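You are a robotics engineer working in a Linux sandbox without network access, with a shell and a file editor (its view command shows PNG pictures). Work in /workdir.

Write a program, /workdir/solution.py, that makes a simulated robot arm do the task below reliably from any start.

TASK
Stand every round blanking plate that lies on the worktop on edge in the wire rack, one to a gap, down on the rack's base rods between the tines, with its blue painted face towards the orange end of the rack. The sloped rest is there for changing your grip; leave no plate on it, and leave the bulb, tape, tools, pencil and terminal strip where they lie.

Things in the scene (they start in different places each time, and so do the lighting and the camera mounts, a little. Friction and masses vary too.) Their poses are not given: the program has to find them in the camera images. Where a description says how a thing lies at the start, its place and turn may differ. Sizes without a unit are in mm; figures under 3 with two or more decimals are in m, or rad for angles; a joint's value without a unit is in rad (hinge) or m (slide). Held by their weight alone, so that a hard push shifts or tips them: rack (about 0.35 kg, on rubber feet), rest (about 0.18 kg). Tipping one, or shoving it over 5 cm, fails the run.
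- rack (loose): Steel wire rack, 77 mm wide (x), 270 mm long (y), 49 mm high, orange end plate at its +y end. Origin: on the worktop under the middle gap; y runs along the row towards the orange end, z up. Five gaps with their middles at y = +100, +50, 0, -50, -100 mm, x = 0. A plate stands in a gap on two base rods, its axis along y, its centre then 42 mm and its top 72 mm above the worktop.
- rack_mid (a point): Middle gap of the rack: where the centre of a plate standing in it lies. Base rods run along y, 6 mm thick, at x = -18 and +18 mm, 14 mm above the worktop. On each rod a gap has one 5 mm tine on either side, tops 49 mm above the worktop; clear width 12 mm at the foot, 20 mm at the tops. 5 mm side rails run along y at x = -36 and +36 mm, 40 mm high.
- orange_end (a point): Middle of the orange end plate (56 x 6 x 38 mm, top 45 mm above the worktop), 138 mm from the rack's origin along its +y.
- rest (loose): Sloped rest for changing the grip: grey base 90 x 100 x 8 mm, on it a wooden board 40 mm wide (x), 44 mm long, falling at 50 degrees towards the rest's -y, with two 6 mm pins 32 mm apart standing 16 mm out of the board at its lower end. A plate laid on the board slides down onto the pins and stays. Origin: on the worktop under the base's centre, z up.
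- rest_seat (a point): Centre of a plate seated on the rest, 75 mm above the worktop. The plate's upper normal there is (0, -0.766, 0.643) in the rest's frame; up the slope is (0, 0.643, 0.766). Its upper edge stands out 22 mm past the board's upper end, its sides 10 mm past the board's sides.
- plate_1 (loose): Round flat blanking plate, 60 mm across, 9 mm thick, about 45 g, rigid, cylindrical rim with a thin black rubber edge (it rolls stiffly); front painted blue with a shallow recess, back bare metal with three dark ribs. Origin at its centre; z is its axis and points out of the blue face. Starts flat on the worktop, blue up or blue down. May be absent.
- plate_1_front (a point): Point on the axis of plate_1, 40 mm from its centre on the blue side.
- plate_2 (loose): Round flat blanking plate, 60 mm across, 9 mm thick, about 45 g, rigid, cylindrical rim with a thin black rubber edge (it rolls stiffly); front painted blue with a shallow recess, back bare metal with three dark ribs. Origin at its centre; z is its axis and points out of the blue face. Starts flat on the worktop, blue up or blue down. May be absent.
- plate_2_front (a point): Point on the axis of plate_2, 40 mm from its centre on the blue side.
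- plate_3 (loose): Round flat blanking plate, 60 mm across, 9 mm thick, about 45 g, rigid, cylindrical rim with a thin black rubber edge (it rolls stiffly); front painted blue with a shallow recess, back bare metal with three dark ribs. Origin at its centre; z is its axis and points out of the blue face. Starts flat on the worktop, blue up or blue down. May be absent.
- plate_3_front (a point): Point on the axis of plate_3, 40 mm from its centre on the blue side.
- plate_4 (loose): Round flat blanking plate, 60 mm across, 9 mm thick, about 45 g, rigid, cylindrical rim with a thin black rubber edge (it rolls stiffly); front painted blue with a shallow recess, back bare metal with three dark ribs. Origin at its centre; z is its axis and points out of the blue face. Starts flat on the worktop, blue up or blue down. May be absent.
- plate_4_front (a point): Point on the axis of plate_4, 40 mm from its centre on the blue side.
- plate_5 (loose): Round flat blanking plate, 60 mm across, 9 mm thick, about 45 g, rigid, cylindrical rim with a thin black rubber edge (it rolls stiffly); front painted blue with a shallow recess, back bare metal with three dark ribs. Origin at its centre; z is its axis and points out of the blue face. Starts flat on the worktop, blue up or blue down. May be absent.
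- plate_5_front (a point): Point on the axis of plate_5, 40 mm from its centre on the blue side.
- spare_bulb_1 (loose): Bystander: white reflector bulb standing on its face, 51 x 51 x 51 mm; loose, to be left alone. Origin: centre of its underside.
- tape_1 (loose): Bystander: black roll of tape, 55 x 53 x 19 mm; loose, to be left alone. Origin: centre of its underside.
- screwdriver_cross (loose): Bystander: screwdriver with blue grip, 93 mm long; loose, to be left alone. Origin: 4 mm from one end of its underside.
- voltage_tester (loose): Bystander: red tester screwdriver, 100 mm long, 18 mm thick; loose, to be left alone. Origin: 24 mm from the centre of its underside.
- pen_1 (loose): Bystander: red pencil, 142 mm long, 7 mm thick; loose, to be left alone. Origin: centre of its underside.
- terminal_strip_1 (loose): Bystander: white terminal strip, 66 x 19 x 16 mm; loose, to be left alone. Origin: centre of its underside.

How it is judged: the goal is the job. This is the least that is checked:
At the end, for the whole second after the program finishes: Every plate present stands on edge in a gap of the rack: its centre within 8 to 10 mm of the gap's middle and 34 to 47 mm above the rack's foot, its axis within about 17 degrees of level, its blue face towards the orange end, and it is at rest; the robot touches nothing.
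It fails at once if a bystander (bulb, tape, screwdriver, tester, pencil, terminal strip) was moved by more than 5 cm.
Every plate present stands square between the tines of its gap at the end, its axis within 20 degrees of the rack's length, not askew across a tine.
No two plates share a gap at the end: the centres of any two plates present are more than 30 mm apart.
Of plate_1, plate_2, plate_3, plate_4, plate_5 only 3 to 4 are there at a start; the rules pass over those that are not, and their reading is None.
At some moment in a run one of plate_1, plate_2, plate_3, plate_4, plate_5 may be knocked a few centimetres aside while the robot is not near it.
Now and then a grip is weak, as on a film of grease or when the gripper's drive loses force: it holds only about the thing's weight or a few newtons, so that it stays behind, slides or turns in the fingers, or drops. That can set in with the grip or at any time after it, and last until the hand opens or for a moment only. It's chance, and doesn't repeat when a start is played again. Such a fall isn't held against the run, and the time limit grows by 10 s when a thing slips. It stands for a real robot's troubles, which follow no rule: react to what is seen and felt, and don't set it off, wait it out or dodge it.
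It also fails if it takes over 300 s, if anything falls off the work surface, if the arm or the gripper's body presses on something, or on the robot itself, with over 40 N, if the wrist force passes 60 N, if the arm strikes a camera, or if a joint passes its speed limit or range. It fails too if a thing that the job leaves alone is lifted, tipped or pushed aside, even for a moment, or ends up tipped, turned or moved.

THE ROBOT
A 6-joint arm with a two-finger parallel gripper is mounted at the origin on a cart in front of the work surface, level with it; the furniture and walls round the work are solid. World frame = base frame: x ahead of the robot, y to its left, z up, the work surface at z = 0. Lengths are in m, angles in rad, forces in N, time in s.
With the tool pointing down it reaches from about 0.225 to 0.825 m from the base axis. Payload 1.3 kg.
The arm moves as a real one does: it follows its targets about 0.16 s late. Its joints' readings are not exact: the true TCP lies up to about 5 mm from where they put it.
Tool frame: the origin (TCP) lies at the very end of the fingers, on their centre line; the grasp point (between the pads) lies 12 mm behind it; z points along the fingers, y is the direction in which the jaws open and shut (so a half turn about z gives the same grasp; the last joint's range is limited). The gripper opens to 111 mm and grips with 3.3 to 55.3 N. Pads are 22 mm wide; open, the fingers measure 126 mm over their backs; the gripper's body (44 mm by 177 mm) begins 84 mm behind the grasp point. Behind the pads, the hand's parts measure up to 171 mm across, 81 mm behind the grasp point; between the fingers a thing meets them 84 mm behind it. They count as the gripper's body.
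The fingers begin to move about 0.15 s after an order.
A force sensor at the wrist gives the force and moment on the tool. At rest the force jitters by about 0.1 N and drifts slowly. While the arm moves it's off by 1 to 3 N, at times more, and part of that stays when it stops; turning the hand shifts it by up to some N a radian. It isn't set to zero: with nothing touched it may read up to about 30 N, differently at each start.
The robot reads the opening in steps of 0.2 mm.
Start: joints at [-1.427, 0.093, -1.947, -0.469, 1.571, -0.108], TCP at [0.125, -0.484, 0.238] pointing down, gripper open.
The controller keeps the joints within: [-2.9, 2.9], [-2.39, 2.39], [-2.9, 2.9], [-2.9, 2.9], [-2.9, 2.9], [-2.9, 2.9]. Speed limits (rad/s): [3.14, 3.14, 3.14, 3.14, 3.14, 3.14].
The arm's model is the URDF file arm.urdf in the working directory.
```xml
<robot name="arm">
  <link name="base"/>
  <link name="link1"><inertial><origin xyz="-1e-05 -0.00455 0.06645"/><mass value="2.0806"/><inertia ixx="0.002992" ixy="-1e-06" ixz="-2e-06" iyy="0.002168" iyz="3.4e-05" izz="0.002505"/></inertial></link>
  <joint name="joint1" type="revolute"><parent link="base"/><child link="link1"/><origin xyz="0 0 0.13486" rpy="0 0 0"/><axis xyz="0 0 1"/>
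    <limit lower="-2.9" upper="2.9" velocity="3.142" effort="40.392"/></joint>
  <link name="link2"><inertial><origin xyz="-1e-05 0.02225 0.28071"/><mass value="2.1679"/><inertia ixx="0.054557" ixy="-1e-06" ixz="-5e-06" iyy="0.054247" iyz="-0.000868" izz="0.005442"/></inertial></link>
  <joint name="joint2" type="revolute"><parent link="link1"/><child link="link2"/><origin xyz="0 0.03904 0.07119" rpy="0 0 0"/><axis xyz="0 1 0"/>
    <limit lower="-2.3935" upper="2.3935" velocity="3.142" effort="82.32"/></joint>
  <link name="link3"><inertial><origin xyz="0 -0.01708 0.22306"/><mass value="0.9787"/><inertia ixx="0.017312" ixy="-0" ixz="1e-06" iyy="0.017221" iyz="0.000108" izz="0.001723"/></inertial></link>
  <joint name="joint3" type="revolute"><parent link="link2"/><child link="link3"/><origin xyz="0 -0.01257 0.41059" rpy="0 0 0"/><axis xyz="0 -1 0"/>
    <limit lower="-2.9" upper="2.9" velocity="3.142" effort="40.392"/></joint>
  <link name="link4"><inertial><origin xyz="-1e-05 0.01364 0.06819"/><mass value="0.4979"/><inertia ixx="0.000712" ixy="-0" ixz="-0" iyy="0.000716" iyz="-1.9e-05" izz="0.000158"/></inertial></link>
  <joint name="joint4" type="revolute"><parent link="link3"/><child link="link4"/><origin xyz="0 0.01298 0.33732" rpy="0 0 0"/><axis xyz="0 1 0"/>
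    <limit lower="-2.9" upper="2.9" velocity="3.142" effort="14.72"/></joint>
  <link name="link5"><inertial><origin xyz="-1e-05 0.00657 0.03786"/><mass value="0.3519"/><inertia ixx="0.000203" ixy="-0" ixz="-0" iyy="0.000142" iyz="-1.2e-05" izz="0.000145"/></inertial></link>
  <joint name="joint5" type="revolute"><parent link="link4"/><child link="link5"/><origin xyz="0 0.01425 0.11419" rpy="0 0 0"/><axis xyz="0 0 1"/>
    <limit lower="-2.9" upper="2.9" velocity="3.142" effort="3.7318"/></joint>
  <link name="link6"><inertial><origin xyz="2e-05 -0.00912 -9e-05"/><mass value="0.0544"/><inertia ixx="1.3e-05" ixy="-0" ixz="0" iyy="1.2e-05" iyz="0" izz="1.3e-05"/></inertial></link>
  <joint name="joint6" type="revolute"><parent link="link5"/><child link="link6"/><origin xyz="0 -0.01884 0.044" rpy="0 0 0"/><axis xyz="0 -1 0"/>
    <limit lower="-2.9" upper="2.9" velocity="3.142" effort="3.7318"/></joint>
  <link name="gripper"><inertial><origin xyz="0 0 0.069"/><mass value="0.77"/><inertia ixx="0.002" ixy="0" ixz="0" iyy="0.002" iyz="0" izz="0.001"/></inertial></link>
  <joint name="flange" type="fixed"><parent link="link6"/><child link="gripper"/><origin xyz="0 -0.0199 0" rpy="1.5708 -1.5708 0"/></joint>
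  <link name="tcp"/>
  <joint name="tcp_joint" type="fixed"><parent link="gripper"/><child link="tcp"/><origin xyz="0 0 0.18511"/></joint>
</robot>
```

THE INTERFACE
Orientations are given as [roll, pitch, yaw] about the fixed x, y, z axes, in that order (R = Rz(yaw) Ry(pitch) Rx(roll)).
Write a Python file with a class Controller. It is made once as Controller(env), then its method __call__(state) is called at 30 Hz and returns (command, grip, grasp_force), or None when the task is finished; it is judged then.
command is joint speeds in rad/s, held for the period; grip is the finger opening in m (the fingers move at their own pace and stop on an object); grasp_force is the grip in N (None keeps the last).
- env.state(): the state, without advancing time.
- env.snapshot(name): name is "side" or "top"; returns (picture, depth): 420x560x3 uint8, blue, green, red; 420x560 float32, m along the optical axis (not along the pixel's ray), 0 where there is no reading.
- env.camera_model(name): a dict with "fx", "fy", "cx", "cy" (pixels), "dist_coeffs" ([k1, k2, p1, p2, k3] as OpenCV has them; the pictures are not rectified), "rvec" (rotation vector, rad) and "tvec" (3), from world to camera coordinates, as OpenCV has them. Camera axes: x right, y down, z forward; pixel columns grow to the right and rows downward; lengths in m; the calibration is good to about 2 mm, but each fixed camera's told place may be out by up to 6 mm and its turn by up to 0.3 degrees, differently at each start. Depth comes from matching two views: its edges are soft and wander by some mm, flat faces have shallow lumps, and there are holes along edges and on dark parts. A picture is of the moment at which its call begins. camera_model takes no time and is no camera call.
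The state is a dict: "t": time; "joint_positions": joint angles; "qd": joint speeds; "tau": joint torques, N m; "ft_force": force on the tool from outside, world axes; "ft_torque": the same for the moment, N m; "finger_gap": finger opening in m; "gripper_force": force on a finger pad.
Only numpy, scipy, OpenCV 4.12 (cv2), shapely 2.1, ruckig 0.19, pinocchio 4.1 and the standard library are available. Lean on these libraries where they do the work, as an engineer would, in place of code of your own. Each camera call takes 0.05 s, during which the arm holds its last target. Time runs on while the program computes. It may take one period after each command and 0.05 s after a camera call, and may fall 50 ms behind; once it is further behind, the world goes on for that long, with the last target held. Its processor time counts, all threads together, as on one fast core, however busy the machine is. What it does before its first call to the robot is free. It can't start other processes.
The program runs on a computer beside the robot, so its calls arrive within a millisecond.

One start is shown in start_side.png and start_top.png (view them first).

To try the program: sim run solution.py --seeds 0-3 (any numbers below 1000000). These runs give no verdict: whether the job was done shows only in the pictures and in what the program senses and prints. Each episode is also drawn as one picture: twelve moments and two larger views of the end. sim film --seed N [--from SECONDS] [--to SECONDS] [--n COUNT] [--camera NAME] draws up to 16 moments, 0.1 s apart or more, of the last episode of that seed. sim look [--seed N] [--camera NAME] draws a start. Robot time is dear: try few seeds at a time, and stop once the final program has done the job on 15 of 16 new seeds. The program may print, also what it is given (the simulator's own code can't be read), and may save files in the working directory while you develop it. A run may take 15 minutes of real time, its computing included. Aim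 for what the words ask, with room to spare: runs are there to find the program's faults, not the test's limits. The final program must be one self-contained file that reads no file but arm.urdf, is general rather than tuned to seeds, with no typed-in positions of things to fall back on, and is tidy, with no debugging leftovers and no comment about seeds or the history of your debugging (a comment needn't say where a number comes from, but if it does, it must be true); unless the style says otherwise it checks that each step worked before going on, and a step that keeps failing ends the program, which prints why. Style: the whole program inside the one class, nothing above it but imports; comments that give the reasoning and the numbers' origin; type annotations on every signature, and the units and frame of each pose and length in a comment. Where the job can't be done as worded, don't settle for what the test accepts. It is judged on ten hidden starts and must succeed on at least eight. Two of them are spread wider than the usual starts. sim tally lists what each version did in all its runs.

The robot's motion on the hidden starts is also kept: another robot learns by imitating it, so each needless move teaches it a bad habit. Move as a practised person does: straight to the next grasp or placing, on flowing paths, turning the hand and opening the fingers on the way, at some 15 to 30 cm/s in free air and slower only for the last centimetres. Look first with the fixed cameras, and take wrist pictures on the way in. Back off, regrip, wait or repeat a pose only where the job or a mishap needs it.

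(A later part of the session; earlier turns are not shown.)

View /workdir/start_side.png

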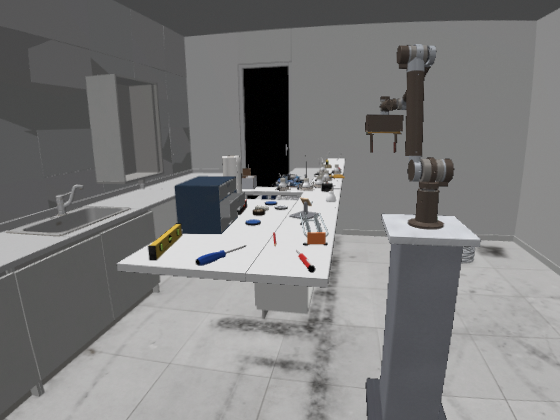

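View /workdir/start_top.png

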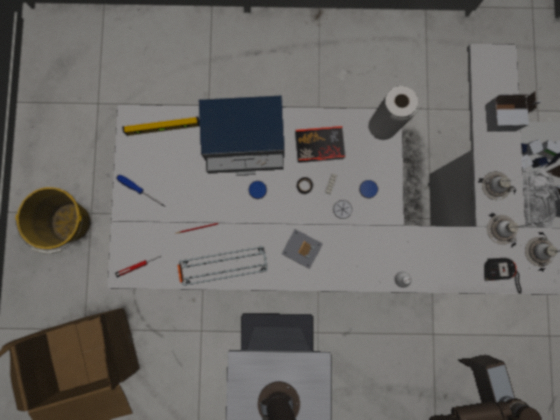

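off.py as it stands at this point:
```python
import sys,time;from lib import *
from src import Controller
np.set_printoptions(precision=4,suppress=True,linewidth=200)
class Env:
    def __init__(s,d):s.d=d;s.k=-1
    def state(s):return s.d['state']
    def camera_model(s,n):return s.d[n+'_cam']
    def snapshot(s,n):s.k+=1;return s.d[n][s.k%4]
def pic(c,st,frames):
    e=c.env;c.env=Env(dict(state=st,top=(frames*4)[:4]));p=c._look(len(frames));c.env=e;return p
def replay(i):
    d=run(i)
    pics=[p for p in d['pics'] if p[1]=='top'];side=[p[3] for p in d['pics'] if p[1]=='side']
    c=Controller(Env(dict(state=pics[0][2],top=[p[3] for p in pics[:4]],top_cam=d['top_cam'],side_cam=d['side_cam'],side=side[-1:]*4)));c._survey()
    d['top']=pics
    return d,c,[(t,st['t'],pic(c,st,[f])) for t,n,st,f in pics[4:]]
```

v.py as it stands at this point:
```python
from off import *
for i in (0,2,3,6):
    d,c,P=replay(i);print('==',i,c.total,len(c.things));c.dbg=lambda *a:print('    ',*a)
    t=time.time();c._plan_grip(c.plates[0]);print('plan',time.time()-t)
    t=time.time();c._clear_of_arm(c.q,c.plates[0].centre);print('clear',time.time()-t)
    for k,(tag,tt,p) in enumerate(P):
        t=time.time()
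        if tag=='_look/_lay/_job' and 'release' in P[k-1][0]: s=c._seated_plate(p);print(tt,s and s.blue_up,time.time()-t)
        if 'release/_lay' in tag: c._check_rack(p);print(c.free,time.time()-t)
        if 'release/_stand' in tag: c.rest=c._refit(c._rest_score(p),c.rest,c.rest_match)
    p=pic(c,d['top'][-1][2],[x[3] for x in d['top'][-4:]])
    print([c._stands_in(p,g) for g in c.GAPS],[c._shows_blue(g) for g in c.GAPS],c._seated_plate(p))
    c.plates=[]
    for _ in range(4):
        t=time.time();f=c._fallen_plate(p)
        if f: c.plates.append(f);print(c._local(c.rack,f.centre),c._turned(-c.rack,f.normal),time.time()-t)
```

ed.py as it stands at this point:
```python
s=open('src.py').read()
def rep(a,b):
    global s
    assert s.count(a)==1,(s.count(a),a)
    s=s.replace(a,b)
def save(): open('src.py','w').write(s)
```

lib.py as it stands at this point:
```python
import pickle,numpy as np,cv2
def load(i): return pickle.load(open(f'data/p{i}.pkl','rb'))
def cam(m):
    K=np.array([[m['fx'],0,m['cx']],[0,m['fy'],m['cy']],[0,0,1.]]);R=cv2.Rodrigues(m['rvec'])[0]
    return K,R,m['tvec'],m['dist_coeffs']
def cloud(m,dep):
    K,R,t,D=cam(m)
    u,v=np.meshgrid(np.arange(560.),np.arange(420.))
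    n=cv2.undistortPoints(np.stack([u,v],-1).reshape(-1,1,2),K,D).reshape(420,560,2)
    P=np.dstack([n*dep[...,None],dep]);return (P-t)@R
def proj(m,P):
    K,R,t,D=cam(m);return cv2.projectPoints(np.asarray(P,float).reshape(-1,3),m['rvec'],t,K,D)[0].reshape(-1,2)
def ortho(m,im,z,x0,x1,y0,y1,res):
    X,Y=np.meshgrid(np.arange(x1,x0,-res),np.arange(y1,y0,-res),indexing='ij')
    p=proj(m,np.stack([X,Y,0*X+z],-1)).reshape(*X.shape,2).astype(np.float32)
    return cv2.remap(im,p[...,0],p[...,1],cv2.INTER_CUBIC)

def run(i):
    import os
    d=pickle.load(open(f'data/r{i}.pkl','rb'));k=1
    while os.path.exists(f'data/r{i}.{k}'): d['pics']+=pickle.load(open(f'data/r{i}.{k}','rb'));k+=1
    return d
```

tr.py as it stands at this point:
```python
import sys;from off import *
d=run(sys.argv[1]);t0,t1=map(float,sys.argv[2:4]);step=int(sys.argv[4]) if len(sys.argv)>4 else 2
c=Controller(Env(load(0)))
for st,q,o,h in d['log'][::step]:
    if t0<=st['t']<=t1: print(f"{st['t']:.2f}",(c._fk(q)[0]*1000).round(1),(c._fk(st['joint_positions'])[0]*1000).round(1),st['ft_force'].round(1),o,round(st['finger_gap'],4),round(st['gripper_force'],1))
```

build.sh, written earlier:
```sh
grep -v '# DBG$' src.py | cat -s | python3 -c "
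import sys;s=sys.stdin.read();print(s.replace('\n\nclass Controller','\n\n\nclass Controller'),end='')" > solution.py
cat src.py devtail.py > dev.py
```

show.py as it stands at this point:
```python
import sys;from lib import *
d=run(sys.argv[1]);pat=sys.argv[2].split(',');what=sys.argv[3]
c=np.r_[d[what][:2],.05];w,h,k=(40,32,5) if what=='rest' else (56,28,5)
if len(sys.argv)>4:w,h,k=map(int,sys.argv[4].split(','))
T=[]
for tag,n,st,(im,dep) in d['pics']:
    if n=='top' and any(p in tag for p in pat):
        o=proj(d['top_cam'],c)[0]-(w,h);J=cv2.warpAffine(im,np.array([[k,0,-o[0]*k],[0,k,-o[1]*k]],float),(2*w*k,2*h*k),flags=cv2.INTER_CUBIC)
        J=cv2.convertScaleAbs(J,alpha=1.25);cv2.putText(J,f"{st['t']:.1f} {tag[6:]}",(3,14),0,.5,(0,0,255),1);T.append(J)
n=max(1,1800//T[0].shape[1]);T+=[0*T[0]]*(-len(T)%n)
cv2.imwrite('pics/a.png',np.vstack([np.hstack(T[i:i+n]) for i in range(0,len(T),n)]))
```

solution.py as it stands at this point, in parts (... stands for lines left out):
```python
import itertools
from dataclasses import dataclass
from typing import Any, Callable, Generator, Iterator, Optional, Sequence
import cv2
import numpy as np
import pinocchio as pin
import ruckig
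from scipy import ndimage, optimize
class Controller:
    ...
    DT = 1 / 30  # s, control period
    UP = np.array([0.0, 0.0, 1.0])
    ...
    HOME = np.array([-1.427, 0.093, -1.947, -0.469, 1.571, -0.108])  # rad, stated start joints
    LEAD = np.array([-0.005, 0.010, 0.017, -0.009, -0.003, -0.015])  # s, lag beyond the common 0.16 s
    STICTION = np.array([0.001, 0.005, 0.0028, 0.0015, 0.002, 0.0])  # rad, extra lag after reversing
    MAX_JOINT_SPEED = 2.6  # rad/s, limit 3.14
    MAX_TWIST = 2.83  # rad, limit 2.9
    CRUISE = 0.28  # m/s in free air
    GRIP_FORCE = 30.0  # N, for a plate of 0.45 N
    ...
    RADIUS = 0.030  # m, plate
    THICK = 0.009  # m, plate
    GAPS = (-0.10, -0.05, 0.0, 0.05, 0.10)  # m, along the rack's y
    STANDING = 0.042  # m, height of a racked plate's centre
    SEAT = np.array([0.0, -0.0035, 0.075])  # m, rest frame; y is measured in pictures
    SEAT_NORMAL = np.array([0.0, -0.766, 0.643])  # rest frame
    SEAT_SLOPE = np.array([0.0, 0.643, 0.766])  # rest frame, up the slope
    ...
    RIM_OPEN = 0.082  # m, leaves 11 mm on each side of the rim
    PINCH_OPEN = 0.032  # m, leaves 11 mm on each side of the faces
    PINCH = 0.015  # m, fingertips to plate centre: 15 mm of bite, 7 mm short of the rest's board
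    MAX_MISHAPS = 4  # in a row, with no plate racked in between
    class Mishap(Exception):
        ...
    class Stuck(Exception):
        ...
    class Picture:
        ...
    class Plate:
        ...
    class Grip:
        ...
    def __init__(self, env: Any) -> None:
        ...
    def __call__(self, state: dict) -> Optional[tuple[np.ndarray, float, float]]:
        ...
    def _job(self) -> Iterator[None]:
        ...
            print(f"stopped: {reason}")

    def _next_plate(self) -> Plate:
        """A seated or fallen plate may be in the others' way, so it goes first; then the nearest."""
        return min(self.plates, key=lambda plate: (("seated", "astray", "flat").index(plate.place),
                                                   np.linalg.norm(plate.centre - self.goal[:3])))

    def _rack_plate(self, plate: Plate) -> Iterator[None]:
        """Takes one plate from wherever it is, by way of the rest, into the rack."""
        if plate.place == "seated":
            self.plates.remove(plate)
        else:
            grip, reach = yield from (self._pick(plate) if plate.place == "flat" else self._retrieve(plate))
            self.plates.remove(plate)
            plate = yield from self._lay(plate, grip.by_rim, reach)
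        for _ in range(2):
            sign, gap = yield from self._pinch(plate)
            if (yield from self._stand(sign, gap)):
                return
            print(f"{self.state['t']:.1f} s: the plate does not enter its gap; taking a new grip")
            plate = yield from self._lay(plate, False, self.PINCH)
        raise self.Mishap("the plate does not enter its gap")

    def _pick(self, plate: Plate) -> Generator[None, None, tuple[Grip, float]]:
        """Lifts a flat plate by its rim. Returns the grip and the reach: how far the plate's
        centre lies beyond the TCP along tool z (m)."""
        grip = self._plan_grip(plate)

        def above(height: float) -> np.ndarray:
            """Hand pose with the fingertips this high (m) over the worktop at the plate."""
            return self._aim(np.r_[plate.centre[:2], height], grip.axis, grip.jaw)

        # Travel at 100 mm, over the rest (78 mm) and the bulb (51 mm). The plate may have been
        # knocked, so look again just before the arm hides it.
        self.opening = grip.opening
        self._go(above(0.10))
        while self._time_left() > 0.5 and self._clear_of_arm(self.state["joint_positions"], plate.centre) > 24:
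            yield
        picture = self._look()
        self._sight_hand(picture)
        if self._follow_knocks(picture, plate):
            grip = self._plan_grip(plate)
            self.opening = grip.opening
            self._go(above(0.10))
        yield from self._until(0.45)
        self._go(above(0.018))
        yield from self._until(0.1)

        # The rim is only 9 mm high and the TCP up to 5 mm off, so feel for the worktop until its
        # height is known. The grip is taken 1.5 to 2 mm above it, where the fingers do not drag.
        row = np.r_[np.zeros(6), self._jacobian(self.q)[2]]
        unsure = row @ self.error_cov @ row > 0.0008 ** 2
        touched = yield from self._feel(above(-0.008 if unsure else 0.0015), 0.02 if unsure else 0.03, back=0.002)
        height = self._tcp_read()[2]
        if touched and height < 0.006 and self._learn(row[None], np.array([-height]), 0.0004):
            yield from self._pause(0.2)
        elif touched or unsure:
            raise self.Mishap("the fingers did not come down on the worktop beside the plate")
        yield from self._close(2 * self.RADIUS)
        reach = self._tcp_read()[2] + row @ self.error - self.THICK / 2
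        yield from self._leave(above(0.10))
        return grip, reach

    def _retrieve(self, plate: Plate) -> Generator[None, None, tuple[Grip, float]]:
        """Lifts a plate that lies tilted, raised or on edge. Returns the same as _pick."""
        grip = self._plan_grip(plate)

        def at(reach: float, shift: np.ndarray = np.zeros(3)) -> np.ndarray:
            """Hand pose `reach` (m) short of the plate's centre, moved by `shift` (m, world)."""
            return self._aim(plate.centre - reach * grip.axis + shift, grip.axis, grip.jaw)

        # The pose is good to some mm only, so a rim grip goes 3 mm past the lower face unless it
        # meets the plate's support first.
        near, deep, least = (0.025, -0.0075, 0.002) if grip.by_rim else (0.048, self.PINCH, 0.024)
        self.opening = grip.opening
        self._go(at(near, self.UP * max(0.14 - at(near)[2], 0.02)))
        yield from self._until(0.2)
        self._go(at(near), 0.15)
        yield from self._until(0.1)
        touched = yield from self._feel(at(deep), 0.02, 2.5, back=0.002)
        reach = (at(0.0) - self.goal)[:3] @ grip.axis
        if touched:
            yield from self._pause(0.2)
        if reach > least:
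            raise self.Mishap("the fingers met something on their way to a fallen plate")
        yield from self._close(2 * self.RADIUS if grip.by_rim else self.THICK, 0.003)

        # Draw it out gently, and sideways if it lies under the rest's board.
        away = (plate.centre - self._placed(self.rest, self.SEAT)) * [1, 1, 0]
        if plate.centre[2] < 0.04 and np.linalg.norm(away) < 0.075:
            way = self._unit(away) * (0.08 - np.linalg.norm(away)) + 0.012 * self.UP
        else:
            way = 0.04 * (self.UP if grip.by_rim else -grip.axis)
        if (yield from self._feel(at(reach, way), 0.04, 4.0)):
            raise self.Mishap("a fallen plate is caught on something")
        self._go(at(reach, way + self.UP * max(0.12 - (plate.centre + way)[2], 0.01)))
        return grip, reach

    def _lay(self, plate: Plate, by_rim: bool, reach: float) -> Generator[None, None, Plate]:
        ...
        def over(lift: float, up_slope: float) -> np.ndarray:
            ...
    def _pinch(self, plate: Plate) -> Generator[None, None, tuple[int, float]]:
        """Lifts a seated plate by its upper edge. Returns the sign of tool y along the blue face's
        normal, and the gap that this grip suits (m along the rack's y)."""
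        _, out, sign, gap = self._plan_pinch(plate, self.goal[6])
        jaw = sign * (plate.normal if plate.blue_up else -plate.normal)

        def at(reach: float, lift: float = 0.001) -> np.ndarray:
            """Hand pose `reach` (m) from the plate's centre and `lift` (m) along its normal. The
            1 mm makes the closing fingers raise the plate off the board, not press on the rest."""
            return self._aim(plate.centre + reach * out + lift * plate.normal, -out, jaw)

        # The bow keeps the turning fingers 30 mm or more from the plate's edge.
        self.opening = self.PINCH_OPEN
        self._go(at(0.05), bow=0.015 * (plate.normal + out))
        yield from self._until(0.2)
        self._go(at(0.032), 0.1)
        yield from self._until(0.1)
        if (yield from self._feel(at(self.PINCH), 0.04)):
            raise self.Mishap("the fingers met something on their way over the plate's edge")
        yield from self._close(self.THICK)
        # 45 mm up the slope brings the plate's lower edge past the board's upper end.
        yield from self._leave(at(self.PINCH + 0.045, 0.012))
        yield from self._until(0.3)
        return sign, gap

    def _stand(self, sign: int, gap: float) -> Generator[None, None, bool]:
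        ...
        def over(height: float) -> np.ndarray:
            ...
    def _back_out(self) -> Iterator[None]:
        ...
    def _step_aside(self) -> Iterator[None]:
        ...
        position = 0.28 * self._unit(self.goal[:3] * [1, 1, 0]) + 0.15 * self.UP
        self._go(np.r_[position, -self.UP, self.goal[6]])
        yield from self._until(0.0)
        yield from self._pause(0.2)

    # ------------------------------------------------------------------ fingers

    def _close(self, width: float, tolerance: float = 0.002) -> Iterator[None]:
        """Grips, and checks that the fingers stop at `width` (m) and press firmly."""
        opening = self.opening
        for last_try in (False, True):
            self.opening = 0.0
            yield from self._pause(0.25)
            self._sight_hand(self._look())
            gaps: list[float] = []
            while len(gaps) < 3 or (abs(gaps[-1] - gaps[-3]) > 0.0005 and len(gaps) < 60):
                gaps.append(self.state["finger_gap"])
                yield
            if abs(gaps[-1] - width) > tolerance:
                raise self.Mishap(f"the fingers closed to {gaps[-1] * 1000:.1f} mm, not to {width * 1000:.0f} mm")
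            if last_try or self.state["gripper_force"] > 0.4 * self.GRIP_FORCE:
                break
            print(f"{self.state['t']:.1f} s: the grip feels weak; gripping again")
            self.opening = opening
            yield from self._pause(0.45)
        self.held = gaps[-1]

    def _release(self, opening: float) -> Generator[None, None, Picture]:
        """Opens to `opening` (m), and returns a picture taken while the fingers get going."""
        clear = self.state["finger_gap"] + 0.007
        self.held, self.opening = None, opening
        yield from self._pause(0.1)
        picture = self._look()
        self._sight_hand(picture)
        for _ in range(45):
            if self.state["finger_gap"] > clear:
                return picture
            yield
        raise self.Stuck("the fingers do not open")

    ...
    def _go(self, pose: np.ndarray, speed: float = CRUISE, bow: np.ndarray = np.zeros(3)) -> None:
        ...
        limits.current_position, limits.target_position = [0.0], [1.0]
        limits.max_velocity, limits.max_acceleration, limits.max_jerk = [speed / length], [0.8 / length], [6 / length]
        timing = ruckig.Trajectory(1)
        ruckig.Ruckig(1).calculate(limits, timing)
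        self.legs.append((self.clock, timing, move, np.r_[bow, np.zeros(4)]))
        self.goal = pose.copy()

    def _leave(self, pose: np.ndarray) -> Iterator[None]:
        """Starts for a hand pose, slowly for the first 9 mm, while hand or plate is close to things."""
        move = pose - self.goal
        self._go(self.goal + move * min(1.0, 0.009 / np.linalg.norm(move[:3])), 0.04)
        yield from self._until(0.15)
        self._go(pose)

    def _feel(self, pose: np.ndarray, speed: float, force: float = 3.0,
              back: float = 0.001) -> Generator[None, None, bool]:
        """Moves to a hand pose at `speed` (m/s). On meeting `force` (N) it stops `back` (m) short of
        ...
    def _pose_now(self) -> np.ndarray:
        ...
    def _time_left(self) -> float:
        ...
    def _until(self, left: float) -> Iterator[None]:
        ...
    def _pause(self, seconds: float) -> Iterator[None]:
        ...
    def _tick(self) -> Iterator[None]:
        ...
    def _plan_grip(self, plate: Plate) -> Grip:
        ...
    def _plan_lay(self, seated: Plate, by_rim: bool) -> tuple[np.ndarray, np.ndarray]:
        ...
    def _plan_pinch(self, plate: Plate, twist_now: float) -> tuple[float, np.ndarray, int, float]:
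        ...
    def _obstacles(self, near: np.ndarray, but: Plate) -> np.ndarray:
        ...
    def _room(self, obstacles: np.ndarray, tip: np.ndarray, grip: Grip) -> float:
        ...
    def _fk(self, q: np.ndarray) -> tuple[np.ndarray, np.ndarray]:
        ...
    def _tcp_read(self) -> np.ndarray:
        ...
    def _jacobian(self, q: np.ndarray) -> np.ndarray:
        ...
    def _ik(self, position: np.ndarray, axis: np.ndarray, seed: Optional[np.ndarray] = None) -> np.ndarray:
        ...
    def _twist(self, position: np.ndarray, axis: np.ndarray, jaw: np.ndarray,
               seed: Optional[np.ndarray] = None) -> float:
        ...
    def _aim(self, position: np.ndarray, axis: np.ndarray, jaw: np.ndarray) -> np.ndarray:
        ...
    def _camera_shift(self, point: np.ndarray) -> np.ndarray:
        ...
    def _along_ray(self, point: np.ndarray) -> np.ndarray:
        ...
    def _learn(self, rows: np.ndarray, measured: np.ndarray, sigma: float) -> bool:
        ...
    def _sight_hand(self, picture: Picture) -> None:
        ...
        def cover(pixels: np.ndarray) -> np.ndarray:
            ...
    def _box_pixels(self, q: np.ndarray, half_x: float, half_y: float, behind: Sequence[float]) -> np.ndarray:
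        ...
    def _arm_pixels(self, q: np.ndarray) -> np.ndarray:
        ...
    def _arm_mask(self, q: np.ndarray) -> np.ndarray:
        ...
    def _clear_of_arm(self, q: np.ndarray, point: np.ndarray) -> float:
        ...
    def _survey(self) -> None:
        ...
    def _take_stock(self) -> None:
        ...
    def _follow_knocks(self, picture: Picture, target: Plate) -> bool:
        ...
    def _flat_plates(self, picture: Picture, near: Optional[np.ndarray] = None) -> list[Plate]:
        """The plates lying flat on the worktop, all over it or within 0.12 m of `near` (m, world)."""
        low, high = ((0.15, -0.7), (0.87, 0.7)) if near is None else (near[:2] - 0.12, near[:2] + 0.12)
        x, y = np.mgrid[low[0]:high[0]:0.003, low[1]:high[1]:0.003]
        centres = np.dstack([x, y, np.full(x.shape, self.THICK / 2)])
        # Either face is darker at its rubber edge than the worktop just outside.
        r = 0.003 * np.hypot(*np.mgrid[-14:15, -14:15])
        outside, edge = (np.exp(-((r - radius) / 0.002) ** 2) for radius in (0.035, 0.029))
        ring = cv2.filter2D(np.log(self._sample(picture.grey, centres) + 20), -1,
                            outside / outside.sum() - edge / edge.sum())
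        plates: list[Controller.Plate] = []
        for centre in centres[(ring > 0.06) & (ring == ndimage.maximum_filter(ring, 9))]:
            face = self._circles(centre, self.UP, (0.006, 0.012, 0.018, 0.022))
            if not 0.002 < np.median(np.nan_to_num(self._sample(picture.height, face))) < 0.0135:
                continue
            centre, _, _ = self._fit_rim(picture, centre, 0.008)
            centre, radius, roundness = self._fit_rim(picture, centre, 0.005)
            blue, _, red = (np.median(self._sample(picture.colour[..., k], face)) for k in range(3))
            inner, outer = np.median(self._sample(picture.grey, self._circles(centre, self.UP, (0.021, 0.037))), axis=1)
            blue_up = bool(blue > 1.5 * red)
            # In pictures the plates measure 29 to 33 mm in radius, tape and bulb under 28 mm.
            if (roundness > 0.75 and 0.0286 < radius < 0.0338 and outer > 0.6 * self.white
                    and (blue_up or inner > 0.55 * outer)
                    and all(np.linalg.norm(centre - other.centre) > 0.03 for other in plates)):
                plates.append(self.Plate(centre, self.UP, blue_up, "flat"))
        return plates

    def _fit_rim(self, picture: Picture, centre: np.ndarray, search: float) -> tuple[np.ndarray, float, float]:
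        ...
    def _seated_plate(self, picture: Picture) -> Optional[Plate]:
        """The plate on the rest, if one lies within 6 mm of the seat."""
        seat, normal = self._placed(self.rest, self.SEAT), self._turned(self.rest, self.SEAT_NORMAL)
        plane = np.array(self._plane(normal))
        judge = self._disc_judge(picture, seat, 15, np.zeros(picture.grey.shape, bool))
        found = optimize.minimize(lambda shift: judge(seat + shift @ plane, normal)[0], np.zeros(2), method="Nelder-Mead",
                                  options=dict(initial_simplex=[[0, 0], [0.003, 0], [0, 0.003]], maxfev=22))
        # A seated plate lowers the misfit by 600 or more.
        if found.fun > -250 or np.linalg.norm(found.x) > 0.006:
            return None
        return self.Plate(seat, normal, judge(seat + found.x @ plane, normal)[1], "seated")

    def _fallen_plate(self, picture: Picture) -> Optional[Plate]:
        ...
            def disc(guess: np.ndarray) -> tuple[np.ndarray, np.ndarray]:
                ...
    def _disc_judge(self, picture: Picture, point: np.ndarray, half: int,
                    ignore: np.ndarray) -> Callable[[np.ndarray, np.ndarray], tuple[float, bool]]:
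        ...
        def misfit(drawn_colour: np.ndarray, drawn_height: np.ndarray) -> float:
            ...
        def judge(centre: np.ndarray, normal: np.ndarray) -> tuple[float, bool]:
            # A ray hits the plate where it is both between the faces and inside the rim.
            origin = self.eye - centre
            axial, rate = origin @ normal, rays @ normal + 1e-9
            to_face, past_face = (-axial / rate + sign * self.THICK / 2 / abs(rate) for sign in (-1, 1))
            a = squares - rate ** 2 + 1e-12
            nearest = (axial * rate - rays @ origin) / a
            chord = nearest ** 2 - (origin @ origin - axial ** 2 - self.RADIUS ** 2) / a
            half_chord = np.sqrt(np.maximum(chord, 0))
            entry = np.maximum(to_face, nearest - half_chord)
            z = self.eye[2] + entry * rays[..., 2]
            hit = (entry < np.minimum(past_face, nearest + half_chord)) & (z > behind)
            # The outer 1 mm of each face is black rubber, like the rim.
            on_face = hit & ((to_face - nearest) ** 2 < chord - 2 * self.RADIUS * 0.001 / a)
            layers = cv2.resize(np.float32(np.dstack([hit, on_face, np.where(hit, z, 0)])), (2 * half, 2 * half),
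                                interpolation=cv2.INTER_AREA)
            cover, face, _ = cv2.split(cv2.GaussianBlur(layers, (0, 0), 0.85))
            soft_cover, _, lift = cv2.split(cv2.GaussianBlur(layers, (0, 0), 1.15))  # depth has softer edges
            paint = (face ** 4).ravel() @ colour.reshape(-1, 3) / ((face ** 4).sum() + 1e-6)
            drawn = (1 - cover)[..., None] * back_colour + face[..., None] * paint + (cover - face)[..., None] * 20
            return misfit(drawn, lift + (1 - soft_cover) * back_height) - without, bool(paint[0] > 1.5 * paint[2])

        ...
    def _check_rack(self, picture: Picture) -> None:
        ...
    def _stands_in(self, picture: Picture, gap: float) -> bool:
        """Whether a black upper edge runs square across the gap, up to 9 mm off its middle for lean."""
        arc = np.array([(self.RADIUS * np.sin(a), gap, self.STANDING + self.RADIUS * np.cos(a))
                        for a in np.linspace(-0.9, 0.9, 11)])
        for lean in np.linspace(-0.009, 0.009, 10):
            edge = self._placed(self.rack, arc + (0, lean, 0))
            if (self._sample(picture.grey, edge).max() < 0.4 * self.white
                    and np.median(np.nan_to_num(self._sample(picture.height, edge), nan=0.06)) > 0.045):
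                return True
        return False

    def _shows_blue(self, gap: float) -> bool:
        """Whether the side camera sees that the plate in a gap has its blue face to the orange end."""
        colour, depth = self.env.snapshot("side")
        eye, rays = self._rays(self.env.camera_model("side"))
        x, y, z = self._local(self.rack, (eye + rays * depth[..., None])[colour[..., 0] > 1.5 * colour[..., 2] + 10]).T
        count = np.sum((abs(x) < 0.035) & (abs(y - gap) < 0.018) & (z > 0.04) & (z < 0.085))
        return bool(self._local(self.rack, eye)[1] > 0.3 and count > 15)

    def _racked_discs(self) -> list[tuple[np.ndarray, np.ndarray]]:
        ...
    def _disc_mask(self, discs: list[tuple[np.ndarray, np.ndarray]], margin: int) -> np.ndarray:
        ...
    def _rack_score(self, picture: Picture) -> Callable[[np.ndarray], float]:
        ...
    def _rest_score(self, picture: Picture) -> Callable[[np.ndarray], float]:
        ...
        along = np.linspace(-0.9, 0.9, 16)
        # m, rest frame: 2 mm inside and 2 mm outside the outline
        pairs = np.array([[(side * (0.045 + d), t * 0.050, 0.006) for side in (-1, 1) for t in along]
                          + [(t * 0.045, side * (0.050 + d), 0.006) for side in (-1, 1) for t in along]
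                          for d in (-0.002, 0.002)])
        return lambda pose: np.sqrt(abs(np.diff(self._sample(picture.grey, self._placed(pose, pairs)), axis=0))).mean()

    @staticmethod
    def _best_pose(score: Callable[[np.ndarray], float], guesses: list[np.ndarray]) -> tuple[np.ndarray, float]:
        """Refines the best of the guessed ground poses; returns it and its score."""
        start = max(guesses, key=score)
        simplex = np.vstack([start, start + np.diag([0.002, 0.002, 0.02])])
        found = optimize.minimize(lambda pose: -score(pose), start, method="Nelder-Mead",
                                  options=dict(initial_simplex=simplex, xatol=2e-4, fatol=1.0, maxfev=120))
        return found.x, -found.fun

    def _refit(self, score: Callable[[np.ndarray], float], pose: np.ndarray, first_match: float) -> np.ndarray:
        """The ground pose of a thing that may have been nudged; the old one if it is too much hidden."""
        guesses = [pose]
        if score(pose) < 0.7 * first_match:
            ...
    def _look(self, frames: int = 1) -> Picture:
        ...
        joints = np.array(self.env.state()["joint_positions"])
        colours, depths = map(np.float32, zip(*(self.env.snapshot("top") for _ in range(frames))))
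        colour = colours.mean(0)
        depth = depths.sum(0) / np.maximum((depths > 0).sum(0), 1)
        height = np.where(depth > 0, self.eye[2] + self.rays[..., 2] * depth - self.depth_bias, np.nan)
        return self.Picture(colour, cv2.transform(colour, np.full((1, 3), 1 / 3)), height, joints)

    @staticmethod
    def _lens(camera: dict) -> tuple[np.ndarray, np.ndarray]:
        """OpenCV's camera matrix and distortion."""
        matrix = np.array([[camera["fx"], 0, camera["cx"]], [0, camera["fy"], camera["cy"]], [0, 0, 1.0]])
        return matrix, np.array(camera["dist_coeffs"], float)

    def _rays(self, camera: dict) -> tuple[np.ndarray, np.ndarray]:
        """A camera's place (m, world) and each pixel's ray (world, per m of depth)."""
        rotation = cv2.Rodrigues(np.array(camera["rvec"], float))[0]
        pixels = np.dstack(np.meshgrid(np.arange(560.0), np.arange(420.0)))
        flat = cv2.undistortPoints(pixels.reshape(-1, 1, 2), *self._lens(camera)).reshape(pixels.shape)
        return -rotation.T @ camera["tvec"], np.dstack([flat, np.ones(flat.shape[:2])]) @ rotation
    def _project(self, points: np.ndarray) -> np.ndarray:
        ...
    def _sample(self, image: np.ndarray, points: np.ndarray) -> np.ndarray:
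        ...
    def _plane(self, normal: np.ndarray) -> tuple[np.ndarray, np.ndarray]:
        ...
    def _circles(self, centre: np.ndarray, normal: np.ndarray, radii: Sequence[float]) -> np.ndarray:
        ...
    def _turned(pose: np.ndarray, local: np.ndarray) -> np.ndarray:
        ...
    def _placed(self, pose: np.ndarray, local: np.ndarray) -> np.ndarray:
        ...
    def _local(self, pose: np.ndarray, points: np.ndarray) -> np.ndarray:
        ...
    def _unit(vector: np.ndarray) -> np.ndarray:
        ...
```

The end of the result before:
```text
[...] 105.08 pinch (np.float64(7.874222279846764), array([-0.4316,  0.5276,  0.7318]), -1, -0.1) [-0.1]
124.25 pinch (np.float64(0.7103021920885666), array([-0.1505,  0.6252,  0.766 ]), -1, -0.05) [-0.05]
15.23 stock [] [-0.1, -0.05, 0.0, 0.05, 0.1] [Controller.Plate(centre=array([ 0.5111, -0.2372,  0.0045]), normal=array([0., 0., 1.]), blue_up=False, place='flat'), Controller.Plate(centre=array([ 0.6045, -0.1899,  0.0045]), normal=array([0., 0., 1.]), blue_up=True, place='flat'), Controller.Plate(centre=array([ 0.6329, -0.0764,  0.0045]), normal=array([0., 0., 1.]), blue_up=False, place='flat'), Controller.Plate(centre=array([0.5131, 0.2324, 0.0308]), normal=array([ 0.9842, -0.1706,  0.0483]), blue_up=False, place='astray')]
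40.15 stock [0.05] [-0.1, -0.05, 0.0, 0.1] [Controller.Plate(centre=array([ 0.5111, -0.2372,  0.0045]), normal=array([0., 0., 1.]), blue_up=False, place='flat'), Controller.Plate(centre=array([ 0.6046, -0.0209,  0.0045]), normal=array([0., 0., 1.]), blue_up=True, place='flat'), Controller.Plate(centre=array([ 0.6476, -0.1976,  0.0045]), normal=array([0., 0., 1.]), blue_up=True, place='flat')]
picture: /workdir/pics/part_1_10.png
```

```bash
cd /workdir; cat > v.py <<'E'
from off import *
T=[]
for i in (0,2,3,6,7):
    d,c,P=replay(i);p=pic(c,d['top'][-1][2],[x[3] for x in d['top'][-4:]]);c.rack=d['rack']
    for gap in c.GAPS:
        arc = np.array([(c.RADIUS * np.sin(a), gap, c.STANDING + c.RADIUS * np.cos(a)) for a in np.linspace(-0.9, 0.9, 11)])
        r=min((c._sample(p.grey,e).max()/c.white,np.median(np.nan_to_num(c._sample(p.height,e),nan=.06))) for l in np.linspace(-.009,.009,10) for e in [c._placed(c.rack,arc+(0,l,0))])
        print(np.round(r,3),end=' ')
    col,dep=c.env.snapshot('side');eye,rays=c._rays(d['side_cam']);L=c._local(c.rack,eye+rays*dep[...,None])
    b=col[...,0]>1.5*col[...,2]+10;k=b&(abs(L[...,0])<.035)&(L[...,2]>.04)&(L[...,2]<.085)&(abs(L[...,1])<.16);print('\n',np.histogram(L[k][:,1],np.arange(-.155,.16,.01))[0])
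    u,v=proj(d['side_cam'],np.r_[c.rack[:2],.04])[0].astype(int);w=np.s_[v-22:v+22,u-25:u+25]
    T.append(np.vstack([col[w],cv2.applyColorMap(np.uint8(np.clip((L[w][...,1]+.15)/.3*255,0,255)),cv2.COLORMAP_TURBO)]))
cv2.imwrite('pics/a.png',np.vstack([cv2.resize(np.hstack(T),None,fx=7,fy=7,interpolation=cv2.INTER_NEAREST)]))
f=cv2.imread('pics/part_1_10.png');print(f.shape);h,w=f.shape[:2];cv2.imwrite('pics/b.png',cv2.resize(f[int(h*.45):int(h*.62),int(w*.42):int(w*.62)],(900,600)))
E
python3 v.py
```

View /workdir/pics/a.png

View /workdir/pics/b.png

```text
[0.296 0.046] [0.274 0.057] [0.254 0.06 ] [1.052 0.004] [1.04  0.009] 
 [ 0  0  0  1  1 11 28  6  2  6 10 32  7  2  1 42 45  0  0  0  0  0  0  0  0  0  0  0  0  0  0]
[0.286 0.055] [0.274 0.054] [0.263 0.054] [0.999 0.004] [1.018 0.004] 
 [ 0  0  1  3  5 14  6  7  2  6 23 10  5  3  4 56  5  0  0  0  0  0  0  0  0  0  0  0  0  0  0]
[0.285 0.052] [0.262 0.047] [0.244 0.056] [1.012 0.005] [0.995 0.01 ] 
 [ 0  0  0  0  5 14  6 10  2  2 27 12 13  5  9 90  1  0  0  0  0  0  0  0  0  0  0  0  0  0  0]
[1.033 0.004] [1.037 0.007] [0.33 0.06] [0.319 0.06 ] [0.996 0.01 ] 
 [  0   0   0   0   0   0   0   0   0   0   0   0   0   0   1   4  32  21   5   2   6 109  32   0   0   0   0   0   0   0   0]
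[0.297 0.055] [0.293 0.053] [0.283 0.056] [0.994 0.005] [0.993 0.011] 
 [ 0  0  0  1  1  5 21  8  2  1  4 33  3  0  3  7 52 10  1  0  0  0  0  0  0  0  0  0  0  0  0]
(450, 1200, 3)
```

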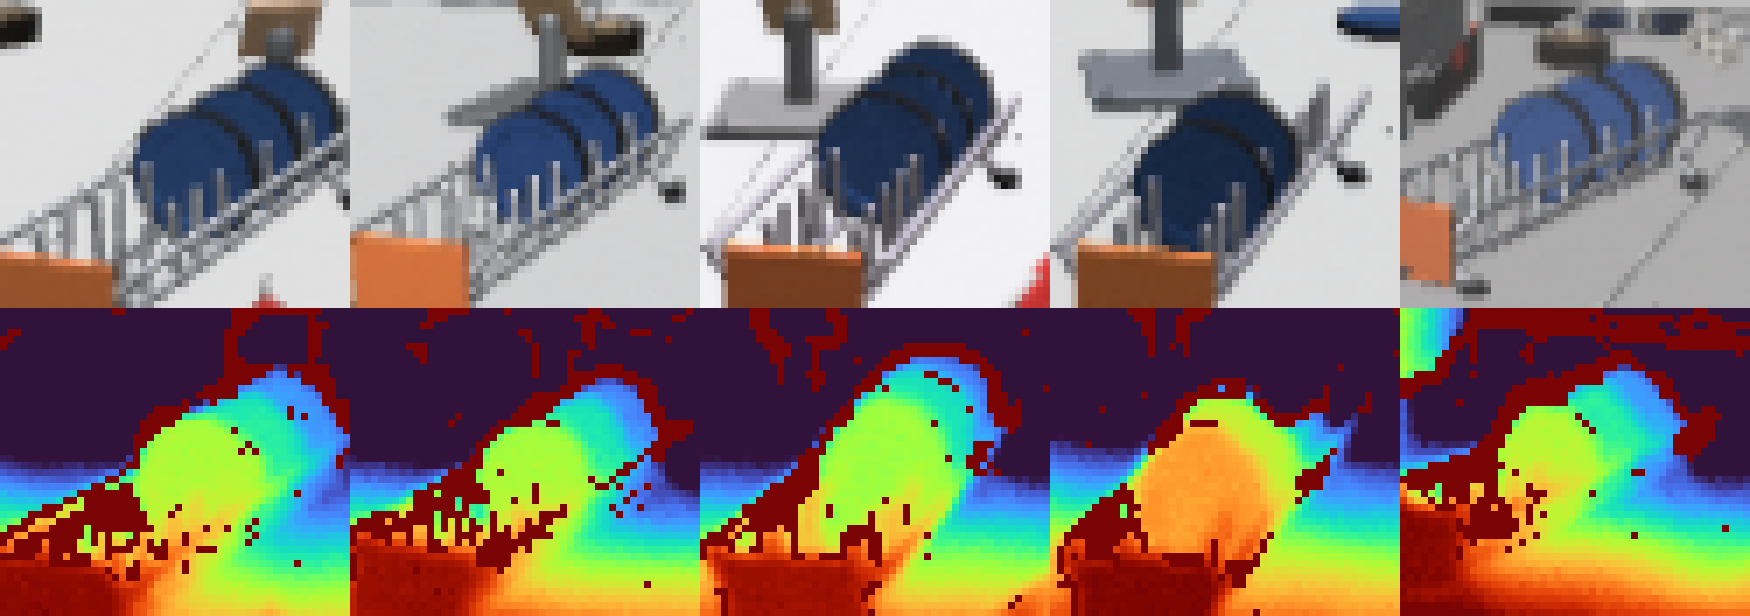

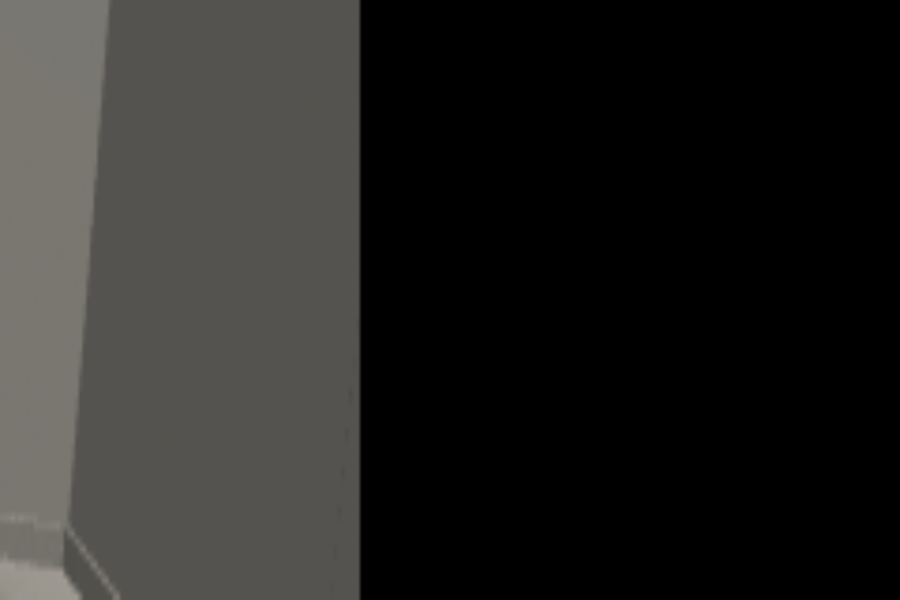

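```bash
cd /workdir; python3 - <<'E'
import ed
from ed import *
s=ed.s
a=s.index("    def _close(self");b=s.index("    def _release(")
ed.s=s[:a]+'''    def _grasp(self, width: float, towards: np.ndarray, tolerance: float = 0.002) -> Generator[None, None, np.ndarray]:
        """Grips, checks that the fingers stop at `width` (m), and eases off towards a hand pose.
        If the pads' force gives way while the plate is still on its support, it grips afresh.
        Returns where the TCP was read (m, world) when the grip was taken."""
        opening, pose = self.opening, self.goal.copy()
        for _ in range(3):
            self.opening = 0.0
            yield from self._pause(0.25)
            self._sight_hand(self._look())
            gaps: list[float] = []
            while len(gaps) < 3 or (abs(gaps[-1] - gaps[-3]) > 0.0005 and len(gaps) < 60):
                gaps.append(self.state["finger_gap"])
                yield
            self.dbg('closed', gaps[-1], round(self.state['gripper_force'], 1))  # DBG
            if abs(gaps[-1] - width) > tolerance:
                raise self.Mishap(f"the fingers closed to {gaps[-1] * 1000:.1f} mm, not to {width * 1000:.0f} mm")
            taken = self._tcp_read()
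            self._ease_off(towards)
            while self.state["gripper_force"] > 0.5 * self.GRIP_FORCE:
                if self._time_left() <= 0.15:
                    self.held = gaps[-1]
                    return taken
                yield
            print(f"{self.state['t']:.1f} s: the grip feels weak; gripping again")
            self.dbg('WEAK')  # DBG
            self.opening = opening
            self.goal, self.legs = self._pose_now(), []
            self._go(pose, 0.04)
            yield from self._pause(0.5)
        raise self.Mishap("the grip stays weak")

'''+s[b:]
rep('''    def _leave(self, pose: np.ndarray) -> Iterator[None]:
        """Starts for a hand pose, slowly for the first 9 mm, while hand or plate is close to things."""
        move = pose - self.goal
        self._go(self.goal + move * min(1.0, 0.009 / np.linalg.norm(move[:3])), 0.04)
''','''    def _ease_off(self, pose: np.ndarray) -> None:
        """Starts a slow first 9 mm towards a hand pose, for when hand or plate is close to things."""
        move = pose - self.goal
        self._go(self.goal + move * min(1.0, 0.009 / np.linalg.norm(move[:3])), 0.04)

    def _leave(self, pose: np.ndarray) -> Iterator[None]:
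        """Eases off, and flows on into a leg to the hand pose."""
        self._ease_off(pose)
''')
rep('''        yield from self._close(2 * self.RADIUS)
        reach = self._tcp_read()[2] + row @ self.error - self.THICK / 2
        self.dbg('reach', round(reach, 4))  # DBG
        yield from self._leave(above(0.10))
        return grip, reach
''','''        taken = yield from self._grasp(2 * self.RADIUS, above(0.10))
        self._go(above(0.10))
        return grip, taken[2] + row @ self.error - self.THICK / 2
''')
rep("        yield from self._close(2 * self.RADIUS if grip.by_rim else self.THICK, 0.003)\n","")
rep("        if (yield from self._feel(at(reach, way)","        yield from self._grasp(2 * self.RADIUS if grip.by_rim else self.THICK, at(reach, way), 0.003)\n        if (yield from self._feel(at(reach, way)")
rep('''        yield from self._close(self.THICK)
''','')
rep('''        yield from self._leave(at(self.PINCH + 0.045, 0.012))
''','''        clear = at(self.PINCH + 0.045, 0.012)
        yield from self._grasp(self.THICK, clear)
        self._go(clear)
''')
rep("self.Plate(seat, normal, judge(seat + found.x @ plane, normal)[1], \"seated\")","self.Plate(centre, normal, judge(centre, normal)[1], \"seated\")")
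rep("        return self.Plate(centre, normal, judge(centre, normal)[1], \"seated\")","        centre = seat + found.x @ plane\n        return self.Plate(centre, normal, judge(centre, normal)[1], \"seated\")")
rep('''            if (self._sample(picture.grey, edge).max() < 0.4 * self.white
                    and np.median(np.nan_to_num(self._sample(picture.height, edge), nan=0.06)) > 0.045):''','''            # Seen edge on, the plate is so thin that the depth picture gives it half its height.
            if (self._sample(picture.grey, edge).max() < 0.5 * self.white
                    and np.median(np.nan_to_num(self._sample(picture.height, edge), nan=0.06)) > 0.028):''')
rep("[colour[..., 0] > 1.5 * colour[..., 2] + 10]","[self._is_blue(colour)]")
rep("bool(paint[0] > 1.5 * paint[2])","bool(self._is_blue(paint))")
rep('''            blue, _, red = (np.median(self._sample(picture.colour[..., k], face)) for k in range(3))
''','''            paint = np.array([np.median(self._sample(picture.colour[..., k], face)) for k in range(3)])
''')
rep("bool(blue > 1.5 * red)","bool(self._is_blue(paint))")
rep('''    @staticmethod
    def _lens(''','''    @staticmethod
    def _is_blue(colour: np.ndarray) -> np.ndarray:
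        """Bare metal has up to 1.1 times as much blue as red; the paint has far more, even in shade."""
        return colour[..., 0] > 1.35 * colour[..., 2] + 4

    @staticmethod
    def _lens(''')
s=ed.s;a=s.index('        """A seated or fallen');b=s.index("    def _rack_plate")
ed.s=s[:a]+'''        """A seated or fallen plate may be in the others' way, so it goes first. Next come those that
        need a half turn, since joint 6 has the most room for it at the far gaps; then the nearest."""
        upper_faces_orange = np.cos(self.rest[2] - self.rack[2]) < 0
        return min(self.plates, key=lambda plate: (("seated", "astray", "flat").index(plate.place),
                                                   plate.blue_up == upper_faces_orange,
                                                   np.linalg.norm(plate.centre - self.goal[:3])))

'''+s[b:]
save()
E
cat > pk.py <<'E'
import sys;from lib import *
for i in sys.argv[1:]:
    L=run(i)['log'];t=np.array([l[0]['t'] for l in L]);F=np.array([l[0]['ft_force'] for l in L]);from scipy.ndimage import median_filter as mf
    e=np.linalg.norm(F-mf(F,(31,1)),axis=1);out=[]
    while e.max()>4.5: k=e.argmax();out.append((round(t[k],1),float(e[k].round())));e[abs(t-t[k])<1]=0
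    print(i,sorted(out))
E
python3 pk.py 7; python3 tr.py 7 3.6 4.8 1
echo '{2:U(.9,2.0),4:U(1.0,2.0),6:U(1.0,2.0)}' > drops.txt; sh build.sh; sim run dev.py --seeds 13-16
```

```text
7 [(np.float64(4.0), 28.0)]
3.62 [ 394.3 -224.     0.4] [ 394.2 -223.4    3.7] [-2.3  5.2 -3.5] 0.082 0.0821 0.0
3.66 [ 394.3 -223.9   -0.3] [ 394.1 -223.5    3. ] [-2.9  5.8 -3.3] 0.082 0.0821 0.0
3.69 [ 394.3 -223.9   -0.9] [ 394.1 -223.5    2.3] [-3.   5.9 -3.4] 0.082 0.0821 0.0
3.73 [ 394.3 -223.9   -1.6] [ 394.1 -223.6    1.7] [-2.8  5.8 -3.6] 0.082 0.0821 0.0
3.76 [ 394.3 -223.9   -2.3] [ 394.1 -223.6    1. ] [-2.4  5.7 -3.6] 0.082 0.0821 0.0
3.79 [ 394.3 -223.9   -2.9] [ 394.1 -223.6    0.4] [-2.   5.6 -3.9] 0.082 0.0821 0.0
3.83 [ 394.3 -223.9   -3.6] [ 394.1 -223.7   -0.3] [-2.1  5.1 -3.9] 0.082 0.0821 0.0
3.86 [ 394.3 -223.9   -4.3] [ 394.1 -223.7   -1. ] [-2.5  5.5 -3.5] 0.082 0.0821 0.0
3.89 [ 394.3 -223.9   -4.9] [ 394.1 -223.8   -1. ] [-4.4  6.8 -0.7] 0.082 0.0821 1.1
3.92 [ 394.3 -224.     0.9] [ 394.2 -223.7   -1.1] [-8.9  9.3 11.8] 0.082 0.0821 7.6
3.96 [ 394.3 -224.     0.9] [ 394.3 -223.8   -1.1] [-12.2  11.3  21.8] 0.082 0.0821 13.0
3.99 [ 394.3 -224.     0.9] [ 394.3 -223.7   -1. ] [-11.6  10.9  20.8] 0.082 0.0821 12.2
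4.03 [ 394.3 -224.     0.9] [ 394.3 -223.7   -0.9] [-8.2  9.1  9.2] 0.082 0.0821 6.2
4.06 [ 394.3 -224.     0.9] [ 394.2 -223.7   -0.9] [-4.6  6.9 -0.1] 0.082 0.0821 1.6
4.09 [ 394.3 -224.     0.9] [ 394.1 -223.7   -0.8] [-2.4  5.3 -3.3] 0.082 0.0821 0.0
4.12 [ 394.3 -224.     0.9] [ 393.8 -223.5   -0.8] [-2.8  5.2 -3.3] 0.0 0.0821 0.0
4.16 [ 394.3 -224.     0.9] [ 393.5 -223.4   -0.7] [-2.6  5.2 -3.8] 0.0 0.0821 0.0
4.19 [ 394.3 -224.     0.9] [ 393.3 -223.3   -0.6] [-2.6  5.4 -3.7] 0.0 0.0821 0.0
4.22 [ 394.3 -224.     0.9] [ 393.2 -223.3   -0.4] [-2.7  5.6 -3.3] 0.0 0.0821 0.0
4.26 [ 394.3 -224.     0.9] [ 393.2 -223.3   -0.2] [-2.6  5.7 -3.6] 0.0 0.0821 0.0
4.29 [ 394.3 -224.     0.9] [ 393.2 -223.2    0.1] [-2.6  5.6 -3.7] 0.0 0.0814 0.0
4.33 [ 394.3 -224.     0.9] [ 393.2 -223.3    0.3] [-2.6  5.3 -3.8] 0.0 0.0785 0.0
4.36 [ 394.3 -224.     0.9] [ 393.3 -223.3    0.5] [-2.2  5.4 -3.9] 0.0 0.0744 0.0
4.39 [ 394.3 -224.     0.9] [ 393.3 -223.3    0.7] [-2.5  5.5 -3.7] 0.0 0.0698 0.0
4.47 [ 394.3 -224.     0.9] [ 393.3 -223.5    1. ] [-2.1  5.4 -3.9] 0.0 0.059 30.0
4.51 [ 394.3 -224.     0.9] [ 393.2 -223.4    1. ] [-2.7  5.8 -4. ] 0.0 0.059 30.0
4.54 [ 394.3 -224.     0.9] [ 393.3 -223.3    1.1] [-2.2  5.8 -4. ] 0.0 0.059 30.0
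4.58 [ 394.3 -224.     1. ] [ 393.4 -223.4    1.2] [-2.4  5.6 -4.1] 0.0 0.059 30.0
4.61 [ 394.3 -224.     1.2] [ 393.4 -223.3    1.3] [-2.5  5.6 -4. ] 0.0 0.059 30.0
4.64 [ 394.3 -224.     1.9] [ 393.5 -223.3    1.3] [-2.4  5.5 -3.9] 0.0 0.059 30.0
4.67 [ 394.3 -224.     3. ] [ 393.5 -223.3    1.3] [-2.4  5.4 -4.1] 0.0 0.059 30.0
4.71 [ 394.3 -224.     4.3] [ 393.5 -223.3    1.4] [-2.5  5.5 -4. ] 0.0 0.059 30.0
4.74 [ 394.2 -224.     5.7] [ 393.7 -223.4    1.7] [-2.6  5.9 -4.6] 0.0 0.059 30.0
4.78 [ 394.2 -224.     7. ] [ 393.9 -223.6    2.3] [-2.8  5.9 -4.4] 0.0 0.059 30.0
seed 13: ran (88.7 s, 3.55 s of it while the program computed)
  peaks (forces smoothed over 0.04 s; joint_speed as a share of its limit): {'wrist_N': 12.28, 'joint_speed': 0.66}
  printed:
    14.2 s: the plate slipped out of the fingers
    31.6 s: the plate slipped out of the fingers
    48.5 s: the plate slipped out of the fingers
    done: 4 plates stand in the rack
    log 11 [-0.0031 -0.0022 -0.0021 -0.0016  0.0043 -0.0018  0.0033 -0.0014  0.0021 -0.0005 -0.0006]
seed 14: ran (105.6 s, 3.93 s of it while the program computed)
  peaks (forces smoothed over 0.04 s; joint_speed as a share of its limit): {'wrist_N': 9.57, 'joint_speed': 0.66}
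  printed:
    5.2 s: the grip feels weak; gripping again
    14.7 s: the plate slipped out of the fingers
    29.1 s: the grip feels weak; gripping again
    32.5 s: the plate slipped out of the fingers
    51.0 s: the plate slipped out of the fingers
    81.8 s: the grip feels weak; gripping again
    done: 4 plates stand in the rack
    log 13 [ 0.0016 -0.0035 -0.0021 -0.0023  0.0001 -0.0031  0.0054 -0.0009  0.0022 -0.0021 -0.0012]
seed 15: ran (73.23 s, 3.63 s of it while the program computed)
  peaks (forces smoothed over 0.04 s; joint_speed as a share of its limit): {'wrist_N': 18.2, 'joint_speed': 0.65}
  printed:
    14.2 s: the plate slipped out of the fingers
    33.4 s: the plate slipped out of the fingers
    50.3 s: the plate slipped out of the fingers
    done: 3 plates stand in the rack
    log 10 [ 0.002  -0.0024 -0.0001 -0.0012  0.0021 -0.0012  0.0024  0.0002  0.0044 -0.0007 -0.0007]
seed 16: ran (105.79 s, 3.08 s of it while the program computed)
  peaks (forces smoothed over 0.04 s; joint_speed as a share of its limit): {'wrist_N': 7.85, 'joint_speed': 0.66}
  printed:
    13.5 s: the plate slipped out of the fingers
    29.5 s: the grip feels weak; gripping again
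    33.0 s: the plate slipped out of the fingers
    49.7 s: the plate slipped out of the fingers
    65.3 s: the grip feels weak; gripping again
    done: 4 plates stand in the rack
    log 12 [ 0.0031  0.0009 -0.0003  0.0017 -0.0021 -0.0016  0.0021  0.0009  0.0049 -0.0015  0.0009]
seed 13 drawn, picture: /workdir/pics/film_23_13.png
seed 14 drawn, picture: /workdir/pics/film_23_14.png
seed 15 drawn, picture: /workdir/pics/film_23_15.png
seed 16 drawn, picture: /workdir/pics/film_23_16.png
4 run
```

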